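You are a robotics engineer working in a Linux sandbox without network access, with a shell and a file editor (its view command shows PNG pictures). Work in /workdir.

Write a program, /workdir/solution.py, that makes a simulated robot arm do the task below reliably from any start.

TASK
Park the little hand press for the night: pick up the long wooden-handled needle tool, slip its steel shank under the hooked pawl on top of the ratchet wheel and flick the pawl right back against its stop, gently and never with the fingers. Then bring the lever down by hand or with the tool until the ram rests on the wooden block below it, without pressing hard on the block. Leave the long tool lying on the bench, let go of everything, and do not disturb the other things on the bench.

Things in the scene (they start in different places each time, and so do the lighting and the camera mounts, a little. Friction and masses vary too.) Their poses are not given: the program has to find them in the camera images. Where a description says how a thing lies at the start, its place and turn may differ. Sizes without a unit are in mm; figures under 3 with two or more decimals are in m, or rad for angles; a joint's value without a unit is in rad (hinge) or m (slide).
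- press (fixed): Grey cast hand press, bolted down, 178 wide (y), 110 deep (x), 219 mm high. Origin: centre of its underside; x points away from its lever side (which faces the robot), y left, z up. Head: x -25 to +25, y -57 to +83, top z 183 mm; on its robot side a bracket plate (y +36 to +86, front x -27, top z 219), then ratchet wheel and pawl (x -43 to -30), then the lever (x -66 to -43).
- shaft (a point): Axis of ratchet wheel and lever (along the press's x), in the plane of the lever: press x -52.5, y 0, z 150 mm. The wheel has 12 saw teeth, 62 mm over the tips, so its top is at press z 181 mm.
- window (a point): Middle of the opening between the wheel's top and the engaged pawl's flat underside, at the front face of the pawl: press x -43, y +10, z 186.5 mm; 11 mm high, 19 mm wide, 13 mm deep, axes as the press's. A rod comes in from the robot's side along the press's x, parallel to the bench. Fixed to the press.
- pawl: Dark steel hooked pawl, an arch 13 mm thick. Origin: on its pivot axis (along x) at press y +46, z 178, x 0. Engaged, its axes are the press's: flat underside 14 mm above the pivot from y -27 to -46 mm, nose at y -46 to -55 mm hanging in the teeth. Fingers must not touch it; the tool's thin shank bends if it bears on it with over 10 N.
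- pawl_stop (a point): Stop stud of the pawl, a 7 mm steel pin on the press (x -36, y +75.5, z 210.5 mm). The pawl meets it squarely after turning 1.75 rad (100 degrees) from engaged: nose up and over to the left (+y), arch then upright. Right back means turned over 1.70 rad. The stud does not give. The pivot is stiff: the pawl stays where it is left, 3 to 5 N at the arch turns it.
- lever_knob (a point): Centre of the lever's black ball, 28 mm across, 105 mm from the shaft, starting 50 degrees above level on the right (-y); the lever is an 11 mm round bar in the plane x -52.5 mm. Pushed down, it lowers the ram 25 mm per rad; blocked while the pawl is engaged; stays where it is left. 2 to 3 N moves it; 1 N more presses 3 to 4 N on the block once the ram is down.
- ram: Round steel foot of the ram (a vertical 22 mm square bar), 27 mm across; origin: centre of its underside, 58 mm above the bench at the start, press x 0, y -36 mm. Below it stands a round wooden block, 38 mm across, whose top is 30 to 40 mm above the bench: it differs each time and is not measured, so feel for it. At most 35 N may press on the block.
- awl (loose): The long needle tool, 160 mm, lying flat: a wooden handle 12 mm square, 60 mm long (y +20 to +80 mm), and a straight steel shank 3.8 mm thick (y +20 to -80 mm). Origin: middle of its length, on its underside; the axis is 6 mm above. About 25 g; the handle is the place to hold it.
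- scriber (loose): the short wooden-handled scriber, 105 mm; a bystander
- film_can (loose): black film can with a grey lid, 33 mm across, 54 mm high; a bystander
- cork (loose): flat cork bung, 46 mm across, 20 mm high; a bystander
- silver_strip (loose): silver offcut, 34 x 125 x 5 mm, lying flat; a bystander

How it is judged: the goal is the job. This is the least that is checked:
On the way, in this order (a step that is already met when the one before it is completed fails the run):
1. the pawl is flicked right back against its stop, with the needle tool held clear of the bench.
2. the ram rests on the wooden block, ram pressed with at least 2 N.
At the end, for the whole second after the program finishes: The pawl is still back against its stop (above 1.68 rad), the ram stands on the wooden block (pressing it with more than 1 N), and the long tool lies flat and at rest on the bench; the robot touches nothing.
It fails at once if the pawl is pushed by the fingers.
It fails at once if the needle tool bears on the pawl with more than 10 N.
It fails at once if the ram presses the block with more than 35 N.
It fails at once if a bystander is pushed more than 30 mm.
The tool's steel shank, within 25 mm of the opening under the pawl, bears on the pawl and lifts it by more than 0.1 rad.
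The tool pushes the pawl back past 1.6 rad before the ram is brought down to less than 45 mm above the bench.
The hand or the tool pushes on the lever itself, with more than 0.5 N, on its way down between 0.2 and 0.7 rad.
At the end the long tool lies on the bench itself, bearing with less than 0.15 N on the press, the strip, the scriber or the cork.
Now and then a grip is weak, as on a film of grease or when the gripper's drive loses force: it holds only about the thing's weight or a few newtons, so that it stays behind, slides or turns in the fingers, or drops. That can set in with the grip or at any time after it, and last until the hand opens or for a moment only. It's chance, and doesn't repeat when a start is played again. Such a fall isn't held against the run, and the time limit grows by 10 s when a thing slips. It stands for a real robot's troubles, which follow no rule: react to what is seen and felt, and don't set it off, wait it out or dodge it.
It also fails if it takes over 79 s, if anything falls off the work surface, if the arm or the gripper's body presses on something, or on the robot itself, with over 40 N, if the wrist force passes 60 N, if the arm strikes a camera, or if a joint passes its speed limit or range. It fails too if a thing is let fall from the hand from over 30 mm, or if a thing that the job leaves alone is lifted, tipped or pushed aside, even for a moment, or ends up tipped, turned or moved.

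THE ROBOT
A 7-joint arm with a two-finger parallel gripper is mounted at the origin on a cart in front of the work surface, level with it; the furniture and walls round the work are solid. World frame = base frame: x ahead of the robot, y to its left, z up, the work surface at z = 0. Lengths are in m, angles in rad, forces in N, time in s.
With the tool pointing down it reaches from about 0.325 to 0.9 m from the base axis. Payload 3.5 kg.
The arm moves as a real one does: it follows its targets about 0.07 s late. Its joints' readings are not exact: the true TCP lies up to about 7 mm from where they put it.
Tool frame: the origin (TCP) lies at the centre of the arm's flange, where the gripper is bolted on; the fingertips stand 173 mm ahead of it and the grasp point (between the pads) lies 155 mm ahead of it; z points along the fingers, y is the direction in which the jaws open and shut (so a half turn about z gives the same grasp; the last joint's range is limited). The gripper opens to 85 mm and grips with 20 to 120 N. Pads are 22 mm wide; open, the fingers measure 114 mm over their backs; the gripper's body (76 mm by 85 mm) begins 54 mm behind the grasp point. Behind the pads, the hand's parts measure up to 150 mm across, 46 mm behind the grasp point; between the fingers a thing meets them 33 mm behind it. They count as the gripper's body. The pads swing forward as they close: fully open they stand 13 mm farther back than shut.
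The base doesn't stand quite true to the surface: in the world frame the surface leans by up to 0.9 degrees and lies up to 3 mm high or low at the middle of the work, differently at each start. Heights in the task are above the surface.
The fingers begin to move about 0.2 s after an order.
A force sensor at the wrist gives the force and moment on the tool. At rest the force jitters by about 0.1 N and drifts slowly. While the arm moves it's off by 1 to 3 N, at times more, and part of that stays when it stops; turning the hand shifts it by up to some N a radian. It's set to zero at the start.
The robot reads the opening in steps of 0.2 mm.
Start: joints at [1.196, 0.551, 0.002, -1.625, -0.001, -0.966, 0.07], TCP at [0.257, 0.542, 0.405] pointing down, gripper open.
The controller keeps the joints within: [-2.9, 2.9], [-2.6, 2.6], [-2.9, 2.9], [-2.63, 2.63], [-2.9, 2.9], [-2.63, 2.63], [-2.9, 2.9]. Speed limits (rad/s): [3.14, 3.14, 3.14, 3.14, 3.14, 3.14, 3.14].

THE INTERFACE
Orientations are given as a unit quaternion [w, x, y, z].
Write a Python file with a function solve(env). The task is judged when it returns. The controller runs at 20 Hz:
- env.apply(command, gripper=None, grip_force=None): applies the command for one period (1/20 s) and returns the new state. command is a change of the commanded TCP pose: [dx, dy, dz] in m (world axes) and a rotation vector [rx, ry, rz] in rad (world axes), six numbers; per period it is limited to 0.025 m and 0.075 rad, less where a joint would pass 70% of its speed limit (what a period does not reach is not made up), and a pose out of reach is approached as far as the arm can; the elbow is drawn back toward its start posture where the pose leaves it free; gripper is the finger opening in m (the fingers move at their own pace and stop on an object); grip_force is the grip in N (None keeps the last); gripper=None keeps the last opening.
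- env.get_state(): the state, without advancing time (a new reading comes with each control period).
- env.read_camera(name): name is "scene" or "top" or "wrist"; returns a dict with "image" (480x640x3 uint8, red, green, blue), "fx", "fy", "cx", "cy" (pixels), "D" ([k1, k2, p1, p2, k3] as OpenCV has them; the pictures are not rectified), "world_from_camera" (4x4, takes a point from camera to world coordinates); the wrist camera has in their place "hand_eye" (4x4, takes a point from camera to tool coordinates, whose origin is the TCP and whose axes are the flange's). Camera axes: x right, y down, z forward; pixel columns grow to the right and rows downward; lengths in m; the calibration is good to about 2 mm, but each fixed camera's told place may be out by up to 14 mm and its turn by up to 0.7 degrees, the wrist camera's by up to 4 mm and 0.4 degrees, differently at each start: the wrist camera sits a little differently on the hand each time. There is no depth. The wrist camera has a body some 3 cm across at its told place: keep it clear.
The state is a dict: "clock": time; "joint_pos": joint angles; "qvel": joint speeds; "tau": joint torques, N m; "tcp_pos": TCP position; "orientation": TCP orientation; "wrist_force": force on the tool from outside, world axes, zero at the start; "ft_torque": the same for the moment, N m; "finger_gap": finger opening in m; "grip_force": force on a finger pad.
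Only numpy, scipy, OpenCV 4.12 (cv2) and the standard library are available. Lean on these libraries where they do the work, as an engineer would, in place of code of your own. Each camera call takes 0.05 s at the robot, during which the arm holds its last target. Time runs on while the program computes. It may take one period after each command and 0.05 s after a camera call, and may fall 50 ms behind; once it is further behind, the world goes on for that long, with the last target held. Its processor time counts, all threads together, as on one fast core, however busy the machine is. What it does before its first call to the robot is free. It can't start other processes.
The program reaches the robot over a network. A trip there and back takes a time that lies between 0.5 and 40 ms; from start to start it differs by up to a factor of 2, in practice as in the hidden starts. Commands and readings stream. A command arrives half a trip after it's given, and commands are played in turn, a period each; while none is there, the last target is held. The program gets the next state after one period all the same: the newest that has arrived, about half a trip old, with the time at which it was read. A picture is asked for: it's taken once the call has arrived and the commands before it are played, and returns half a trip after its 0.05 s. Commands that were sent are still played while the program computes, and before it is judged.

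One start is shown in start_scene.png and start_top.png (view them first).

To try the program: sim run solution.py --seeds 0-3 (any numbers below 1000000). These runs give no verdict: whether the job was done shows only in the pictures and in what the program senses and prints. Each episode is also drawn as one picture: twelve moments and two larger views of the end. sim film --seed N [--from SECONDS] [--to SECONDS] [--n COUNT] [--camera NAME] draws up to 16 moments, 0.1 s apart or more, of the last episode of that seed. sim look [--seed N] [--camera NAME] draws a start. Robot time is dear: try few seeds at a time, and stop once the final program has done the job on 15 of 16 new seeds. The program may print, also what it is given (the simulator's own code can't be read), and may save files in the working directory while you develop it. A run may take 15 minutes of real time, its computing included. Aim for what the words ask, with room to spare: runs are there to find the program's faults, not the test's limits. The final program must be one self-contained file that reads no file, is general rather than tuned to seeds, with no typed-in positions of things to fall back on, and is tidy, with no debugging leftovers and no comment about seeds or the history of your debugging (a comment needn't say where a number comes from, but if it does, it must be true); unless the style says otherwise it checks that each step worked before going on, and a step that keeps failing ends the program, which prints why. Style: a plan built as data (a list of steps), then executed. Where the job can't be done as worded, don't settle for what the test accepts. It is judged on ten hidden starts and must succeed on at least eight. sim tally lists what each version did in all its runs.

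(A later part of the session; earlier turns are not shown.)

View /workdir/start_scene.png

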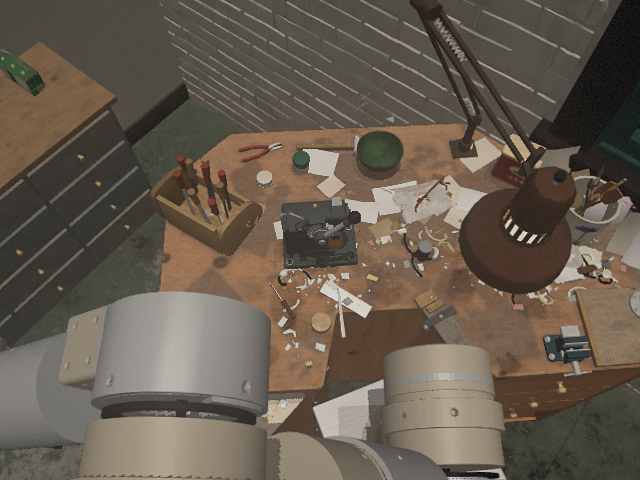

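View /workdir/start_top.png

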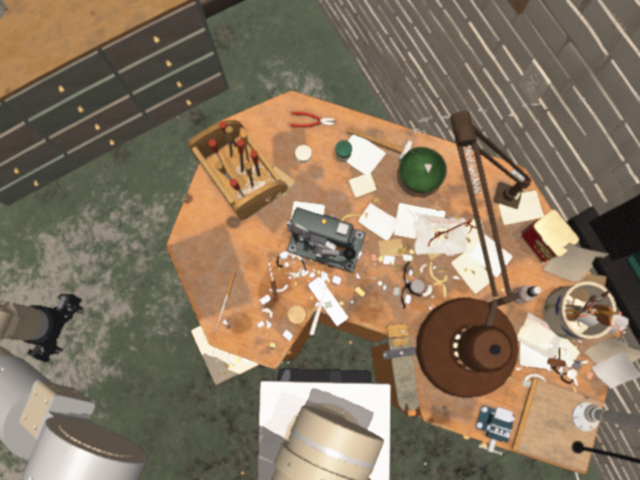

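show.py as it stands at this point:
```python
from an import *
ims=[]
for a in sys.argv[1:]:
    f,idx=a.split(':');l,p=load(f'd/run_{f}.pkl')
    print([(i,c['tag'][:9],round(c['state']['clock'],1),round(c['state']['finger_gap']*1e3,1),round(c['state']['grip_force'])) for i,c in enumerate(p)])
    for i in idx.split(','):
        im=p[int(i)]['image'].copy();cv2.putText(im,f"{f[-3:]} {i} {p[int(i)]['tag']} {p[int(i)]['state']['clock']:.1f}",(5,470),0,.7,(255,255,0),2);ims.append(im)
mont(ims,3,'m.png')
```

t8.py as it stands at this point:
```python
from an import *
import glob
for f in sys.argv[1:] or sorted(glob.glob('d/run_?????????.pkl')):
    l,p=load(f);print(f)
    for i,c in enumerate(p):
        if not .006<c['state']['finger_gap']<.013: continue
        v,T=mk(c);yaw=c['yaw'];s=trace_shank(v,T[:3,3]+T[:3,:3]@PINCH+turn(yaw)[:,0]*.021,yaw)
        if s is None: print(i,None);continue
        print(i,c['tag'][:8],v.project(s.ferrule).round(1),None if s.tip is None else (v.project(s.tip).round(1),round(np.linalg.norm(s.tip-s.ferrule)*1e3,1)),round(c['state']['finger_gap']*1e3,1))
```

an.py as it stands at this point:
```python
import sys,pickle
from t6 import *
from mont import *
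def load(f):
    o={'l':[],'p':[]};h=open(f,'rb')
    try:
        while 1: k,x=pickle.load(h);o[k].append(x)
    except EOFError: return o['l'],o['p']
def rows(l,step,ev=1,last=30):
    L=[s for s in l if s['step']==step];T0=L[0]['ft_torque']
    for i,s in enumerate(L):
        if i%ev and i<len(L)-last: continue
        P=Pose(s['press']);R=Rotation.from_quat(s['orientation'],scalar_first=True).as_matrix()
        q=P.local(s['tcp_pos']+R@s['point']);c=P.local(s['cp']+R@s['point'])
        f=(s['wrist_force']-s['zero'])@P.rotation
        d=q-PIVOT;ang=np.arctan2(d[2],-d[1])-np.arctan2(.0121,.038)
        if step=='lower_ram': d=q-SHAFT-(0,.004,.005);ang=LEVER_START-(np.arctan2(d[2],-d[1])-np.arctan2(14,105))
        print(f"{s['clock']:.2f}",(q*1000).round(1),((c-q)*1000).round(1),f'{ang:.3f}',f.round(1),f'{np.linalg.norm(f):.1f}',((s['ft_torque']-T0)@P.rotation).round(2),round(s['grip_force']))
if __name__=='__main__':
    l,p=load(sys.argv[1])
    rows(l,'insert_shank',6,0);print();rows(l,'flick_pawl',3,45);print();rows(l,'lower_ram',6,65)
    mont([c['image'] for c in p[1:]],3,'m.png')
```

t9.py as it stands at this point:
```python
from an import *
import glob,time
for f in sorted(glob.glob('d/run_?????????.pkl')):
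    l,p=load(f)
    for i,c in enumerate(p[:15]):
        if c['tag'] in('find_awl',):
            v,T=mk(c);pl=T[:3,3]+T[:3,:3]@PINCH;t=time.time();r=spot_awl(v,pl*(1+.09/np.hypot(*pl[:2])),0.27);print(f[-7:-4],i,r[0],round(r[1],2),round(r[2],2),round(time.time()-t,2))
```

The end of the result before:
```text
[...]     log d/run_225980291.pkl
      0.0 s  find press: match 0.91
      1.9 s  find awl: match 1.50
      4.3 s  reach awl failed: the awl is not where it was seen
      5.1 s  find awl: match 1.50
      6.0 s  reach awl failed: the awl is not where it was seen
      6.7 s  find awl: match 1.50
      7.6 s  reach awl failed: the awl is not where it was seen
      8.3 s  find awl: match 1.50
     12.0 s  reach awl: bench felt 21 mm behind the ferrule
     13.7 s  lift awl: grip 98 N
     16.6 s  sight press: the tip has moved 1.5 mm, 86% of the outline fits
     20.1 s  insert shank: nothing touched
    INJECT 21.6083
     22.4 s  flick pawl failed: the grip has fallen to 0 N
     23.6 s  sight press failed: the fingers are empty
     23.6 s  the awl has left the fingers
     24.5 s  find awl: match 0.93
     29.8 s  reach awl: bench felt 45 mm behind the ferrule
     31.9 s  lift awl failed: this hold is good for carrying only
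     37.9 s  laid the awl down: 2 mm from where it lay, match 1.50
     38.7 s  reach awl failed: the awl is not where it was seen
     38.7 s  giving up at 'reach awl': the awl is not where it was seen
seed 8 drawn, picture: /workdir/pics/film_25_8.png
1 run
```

```bash
cd /workdir; python3 show.py 225893707:5,7,16 225980291:2,4,9,10,16,17,18,19,20 225835255:6,7,8; python3 t8.py d/run_225893707.pkl d/run_225835255.pkl
```

View /workdir/m.png

```text
[(0, 'find_pres', 0.1, 85.4, 0), (1, 'find_awl', 1.9, 85.0, 0), (2, 'reach_awl', 4.8, 32.1, 0), (3, 'reach_awl', 5.7, 32.1, 0), (4, 'lift_awl', 8.1, 8.6, 99), (5, 'lift_awl', 8.6, 8.6, 98), (6, 'sight_pre', 11.2, 8.6, 98), (7, 'sight_pre', 12.1, 8.6, 98), (8, 'recover', 14.9, 8.6, 98), (9, 'recover', 18.1, 32.1, 0), (10, 'reach_awl', 18.8, 32.1, 0), (11, 'reach_awl', 19.6, 32.1, 0), (12, 'lift_awl', 22.1, 8.6, 99), (13, 'lift_awl', 22.7, 8.6, 98), (14, 'sight_pre', 25.4, 8.6, 98), (15, 'recover', 28.2, 8.6, 98), (16, 'recover', 31.5, 32.1, 0), (17, 'reach_awl', 32.2, 32.1, 0), (18, 'reach_awl', 33.0, 32.1, 0), (19, 'lift_awl', 35.5, 8.6, 99), (20, 'lift_awl', 36.1, 8.6, 98), (21, 'sight_pre', 38.8, 8.6, 98), (22, 'recover', 41.6, 8.6, 98), (23, 'recover', 44.9, 32.1, 0), (24, 'reach_awl', 45.6, 32.1, 0), (25, 'reach_awl', 46.4, 32.1, 0), (26, 'lift_awl', 48.9, 8.6, 99), (27, 'find_awl', 50.2, 32.1, 0), (28, 'reach_awl', 51.1, 32.1, 0), (29, 'reach_awl', 51.8, 32.1, 0), (30, 'lift_awl', 54.3, 8.6, 100), (31, 'lift_awl', 54.9, 8.6, 98), (32, 'sight_pre', 57.7, 8.6, 98), (33, 'recover', 60.5, 8.6, 98), (34, 'recover', 63.7, 32.1, 0)]
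[(0, 'find_pres', 0.1, 85.4, 0), (1, 'find_awl', 1.9, 85.0, 0), (2, 'reach_awl', 4.3, 32.1, 0), (3, 'find_awl', 5.1, 85.0, 0), (4, 'reach_awl', 6.0, 32.1, 0), (5, 'find_awl', 6.7, 85.0, 0), (6, 'reach_awl', 7.6, 32.1, 0), (7, 'find_awl', 8.3, 85.0, 0), (8, 'reach_awl', 9.2, 32.1, 0), (9, 'reach_awl', 9.9, 32.1, 0), (10, 'lift_awl', 12.6, 8.6, 99), (11, 'lift_awl', 13.2, 8.6, 98), (12, 'lift_awl', 13.7, 8.6, 98), (13, 'sight_pre', 15.7, 8.6, 98), (14, 'sight_pre', 16.6, 8.6, 98), (15, 'sight_pre', 23.6, 0.0, 0), (16, 'find_awl', 24.5, 32.1, 0), (17, 'reach_awl', 26.3, 24.0, 0), (18, 'reach_awl', 27.1, 24.0, 0), (19, 'lift_awl', 30.4, 8.6, 99), (20, 'lift_awl', 31.9, 8.6, 98), (21, 'recover', 34.9, 8.6, 98), (22, 'recover', 37.9, 32.1, 0), (23, 'reach_awl', 38.7, 32.1, 0)]
[(0, 'find_pres', 0.1, 85.4, 0), (1, 'find_awl', 1.9, 85.0, 0), (2, 'reach_awl', 4.6, 32.1, 0), (3, 'reach_awl', 5.5, 32.1, 0), (4, 'lift_awl', 8.3, 8.6, 99), (5, 'lift_awl', 8.9, 8.6, 98), (6, 'sight_pre', 11.1, 8.6, 98), (7, 'sight_pre', 12.0, 11.8, 3), (8, 'recover', 14.4, 11.8, 3), (9, 'recover', 17.7, 32.1, 0), (10, 'reach_awl', 18.4, 32.1, 0), (11, 'reach_awl', 19.3, 32.1, 0), (12, 'lift_awl', 22.2, 8.6, 99), (13, 'lift_awl', 22.7, 8.6, 98), (14, 'sight_pre', 25.1, 7.7, 98), (15, 'confirm_f', 36.8, 7.7, 99), (16, 'lay_down_', 38.8, 7.7, 99), (17, 'lay_down_', 41.4, 32.1, 0)]
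d/run_225893707.pkl
4 lift_awl [306.2 257.6] (array([306. ,  31.7]), np.float64(93.5)) 8.6
5 lift_awl [306.2 257.6] (array([305.9,  32.2]), np.float64(93.3)) 8.6
6 sight_pr [306.1 257. ] (array([305.7,  31.8]), np.float64(93.3)) 8.6
7 sight_pr [304.4 243.1] (array([307.1,  31.7]), np.float64(87.3)) 8.6
8 recover [305.5 257.6] (array([306.8,  34.3]), np.float64(92.3)) 8.6
12 lift_awl [306.2 257.6] (array([306.1,  31.7]), np.float64(93.5)) 8.6
13 lift_awl [306.2 257.6] (array([305.9,  32.2]), np.float64(93.3)) 8.6
14 sight_pr [304.2 248.3] (array([306.9,  32. ]), np.float64(89.5)) 8.6
15 recover [305.5 257.6] (array([307.4,  34.2]), np.float64(92.3)) 8.6
19 lift_awl [306.2 258.2] (array([306.1,  31.7]), np.float64(93.8)) 8.6
20 lift_awl [306.2 258.2] (array([305.9,  32.8]), np.float64(93.3)) 8.6
21 sight_pr [304.2 248.3] (array([306.9,  32.6]), np.float64(89.3)) 8.6
22 recover [305.5 258.2] (array([307.4,  34.2]), np.float64(92.5)) 8.6
26 lift_awl [306.2 257.6] (array([306.1,  31.7]), np.float64(93.5)) 8.6
30 lift_awl [305.5 258.2] (array([306. ,  31.7]), np.float64(93.8)) 8.6
31 lift_awl [305.5 258.2] (array([305.9,  32.1]), np.float64(93.5)) 8.6
32 None
33 recover [305.5 258.2] (array([306.7,  34.2]), np.float64(92.5)) 8.6
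d/run_225835255.pkl
4 lift_awl [303.4 258.8] (array([301.5,  26.8]), np.float64(96.0)) 8.6
5 lift_awl [303.4 259.9] (array([301.4,  26.7]), np.float64(96.5)) 8.6
6 sight_pr [302.1 258.8] (array([301.9,  27.5]), np.float64(95.8)) 8.6
7 sight_pr [302.1 259.4] (array([301.9,  26.8]), np.float64(96.3)) 11.8
8 recover [303.4 259.4] (array([301.4,  26.4]), np.float64(96.3)) 11.8
12 lift_awl [303.4 258.8] (array([301.6,  25.6]), np.float64(96.5)) 8.6
13 lift_awl [303.4 258.2] (array([301.4,  25.5]), np.float64(96.3)) 8.6
14 sight_pr [302.2 257.6] (array([302. ,  28.9]), np.float64(94.8)) 7.7
15 confirm_ [302.7 257.6] (array([303.2,  28.7]), np.float64(94.8)) 7.7
16 lay_down [303.9 257.6] (array([302.7,  29. ]), np.float64(94.5)) 7.7
```

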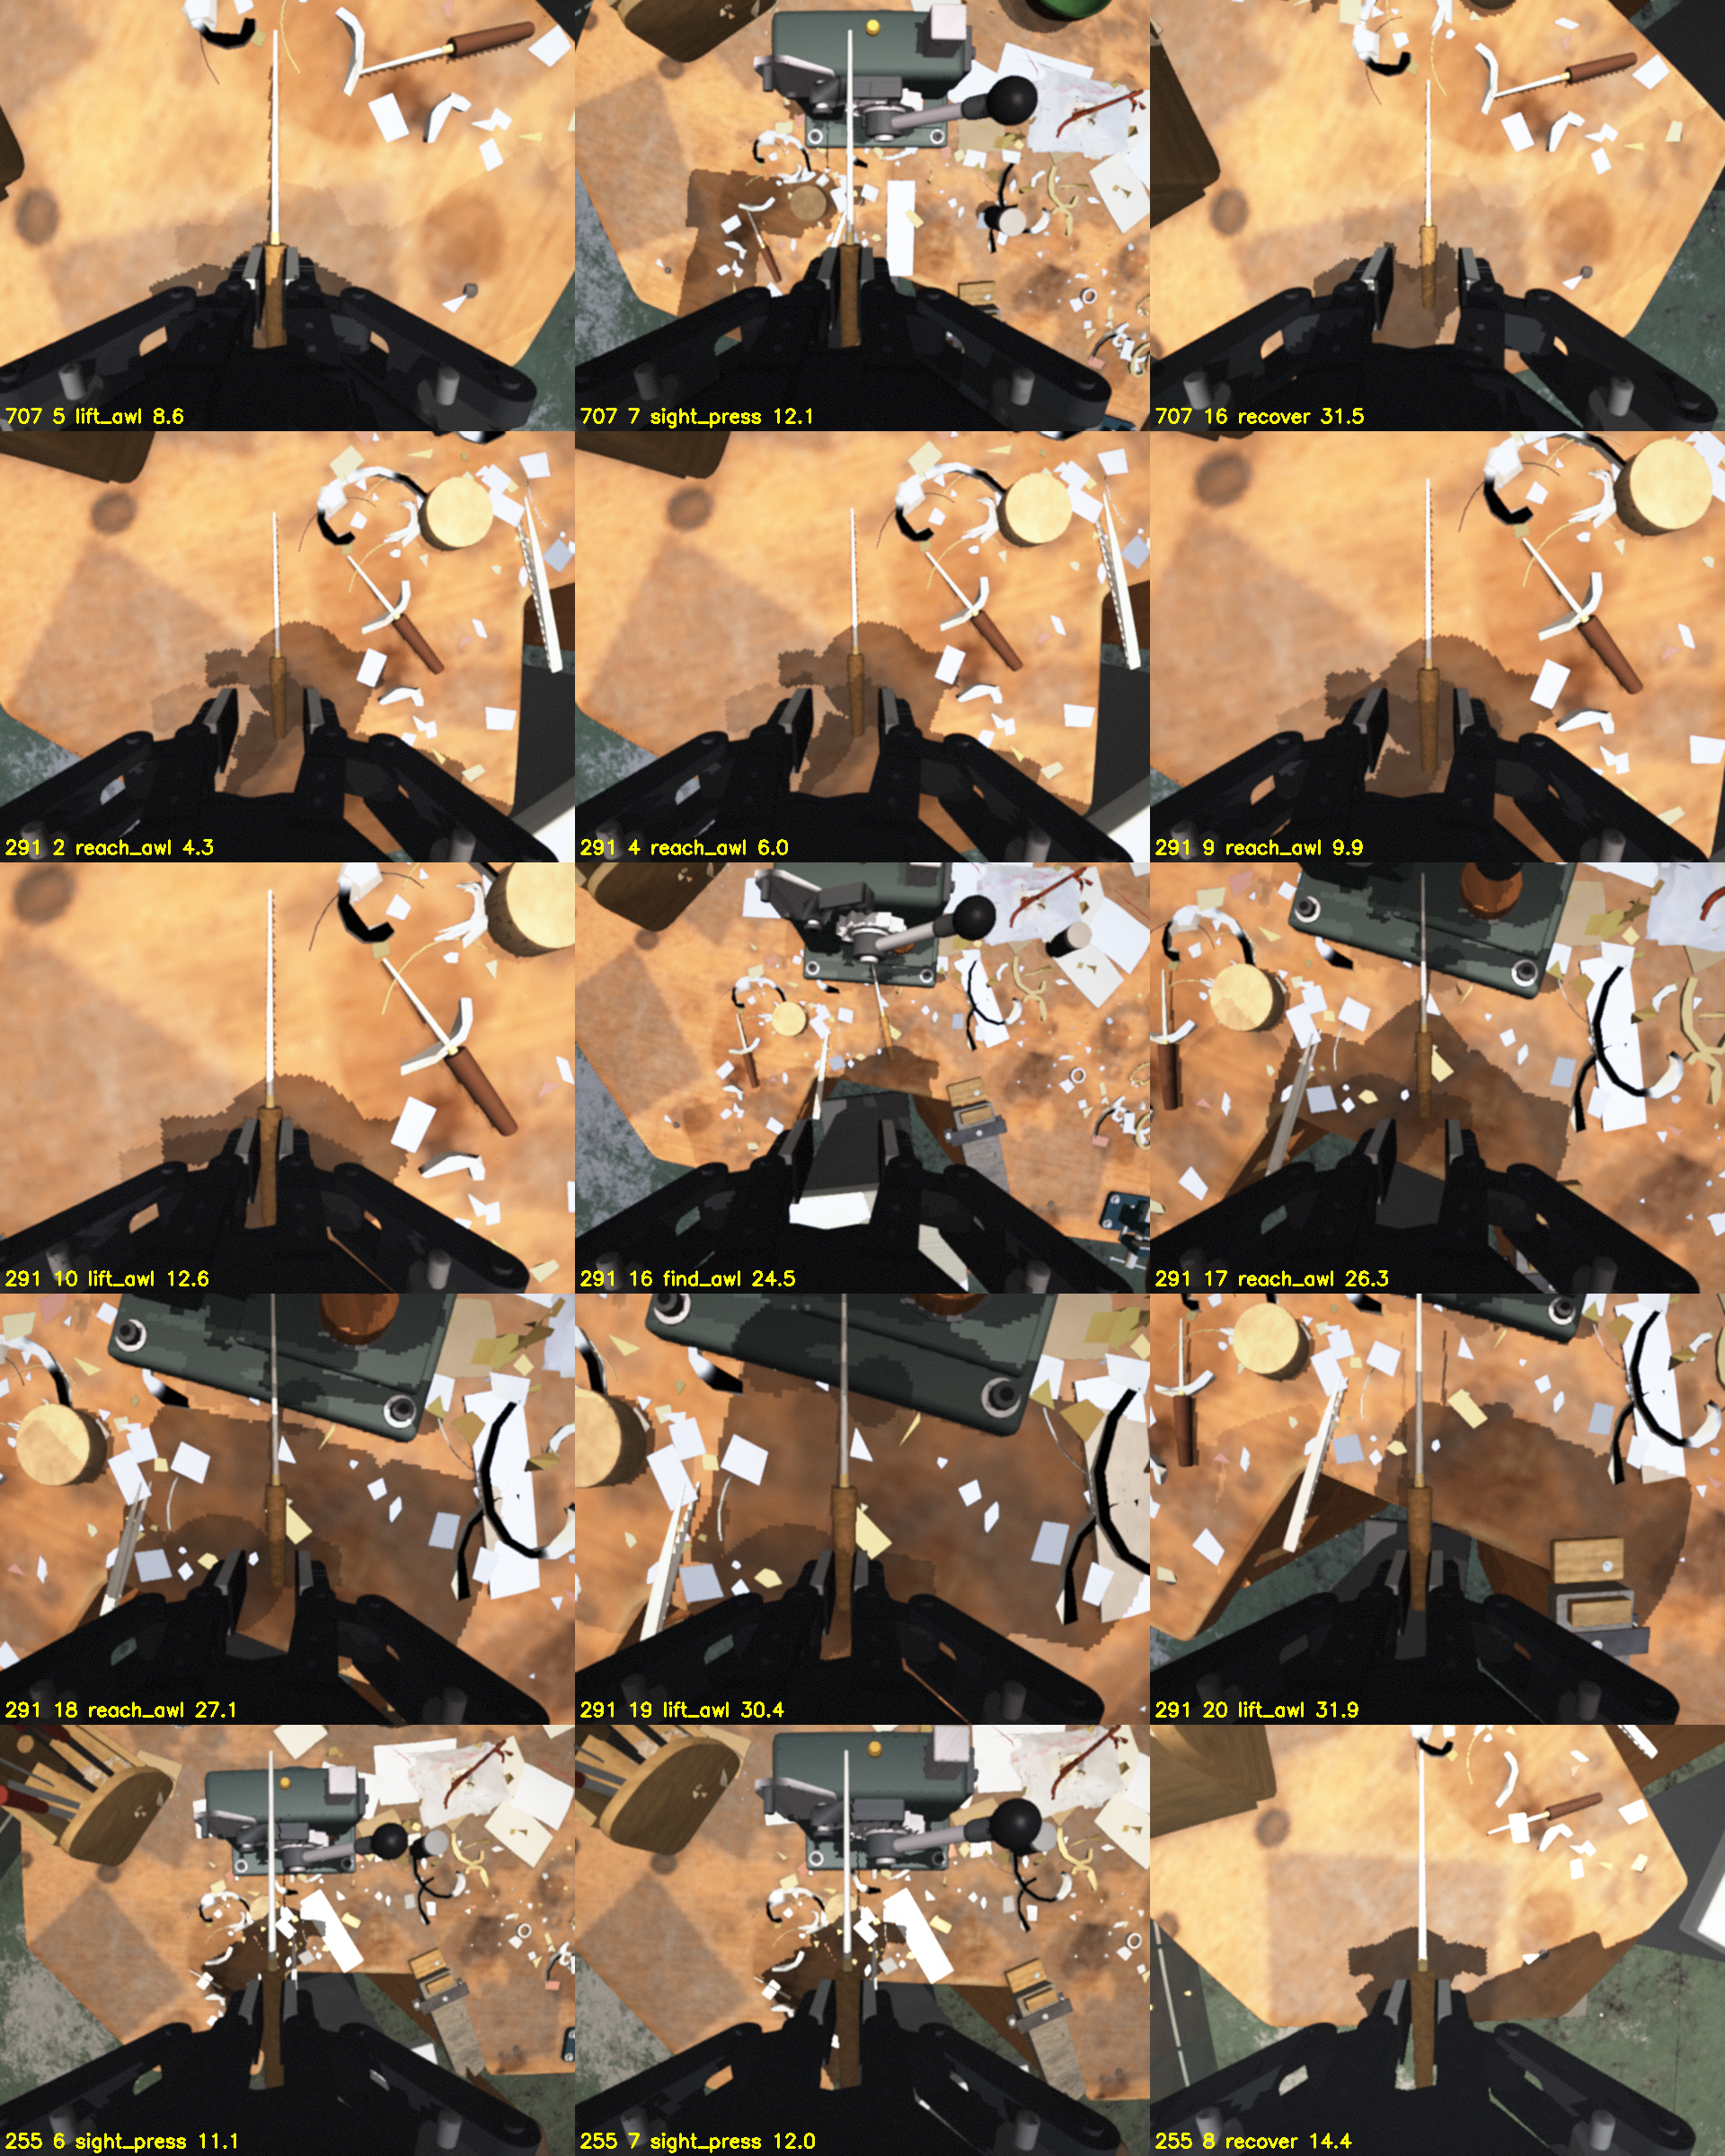

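```bash
cd /workdir; cat > coll.py <<'E'
from an import *
import glob
out=[]
for f in sorted(glob.glob('d/run_?????????.pkl')):
    l,p=load(f)
    for i,c in enumerate(p):
        if 'hand_eye' not in c: continue
        v,T=mk(c);yaw=c['yaw'];g=T[:3,3]+T[:3,:3]@PINCH+turn(yaw)[:,0]*.021
        held=.006<c['state']['finger_gap']<.013
        if not held:
            if g[2]>.095 or c['tag']=='find_awl': continue
            m=spot_awl(v,g+turn(yaw)[:,0]*.02,.12)
            if m.score<.8: continue
            g,yaw=m.ferrule,m.heading
        out.append((f[-7:-4],i,c['tag'],held,v,g,yaw))
pickle.dump(out,open('d/coll.pk','wb'));print(len(out))
E
python3 coll.py; cat > strips.py <<'E'
from an import *
C=pickle.load(open('d/coll.pk','rb'));ims=[]
for f,i,tag,held,v,g,yaw in C:
    s=trace_shank(v,g,yaw);a=np.arange(18,-14,-.2)*MM;b=np.arange(8,-8,-.2)*MM
    o,h=(g,yaw) if s is None else s[:2];R=turn(h)
    im=v.colours(o+a[:,None,None]*R[:,0]+b[None,:,None]*R[:,1]).astype(np.uint8)
    if s is not None:
        for x in(0,70): cv2.line(im,(x,90),(x+10,90),(0,0,255),1)
        cv2.line(im,(40,0),(40,8),(0,0,255),1)
    else: cv2.rectangle(im,(0,0),(79,159),(255,0,0),3)
    cv2.putText(im,f'{f} {i}',(2,155),0,.4,(255,255,255),1);ims.append(im)
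mont(ims,24,'m.png')
E
python3 strips.py
```

View /workdir/m.png

```text
223
```

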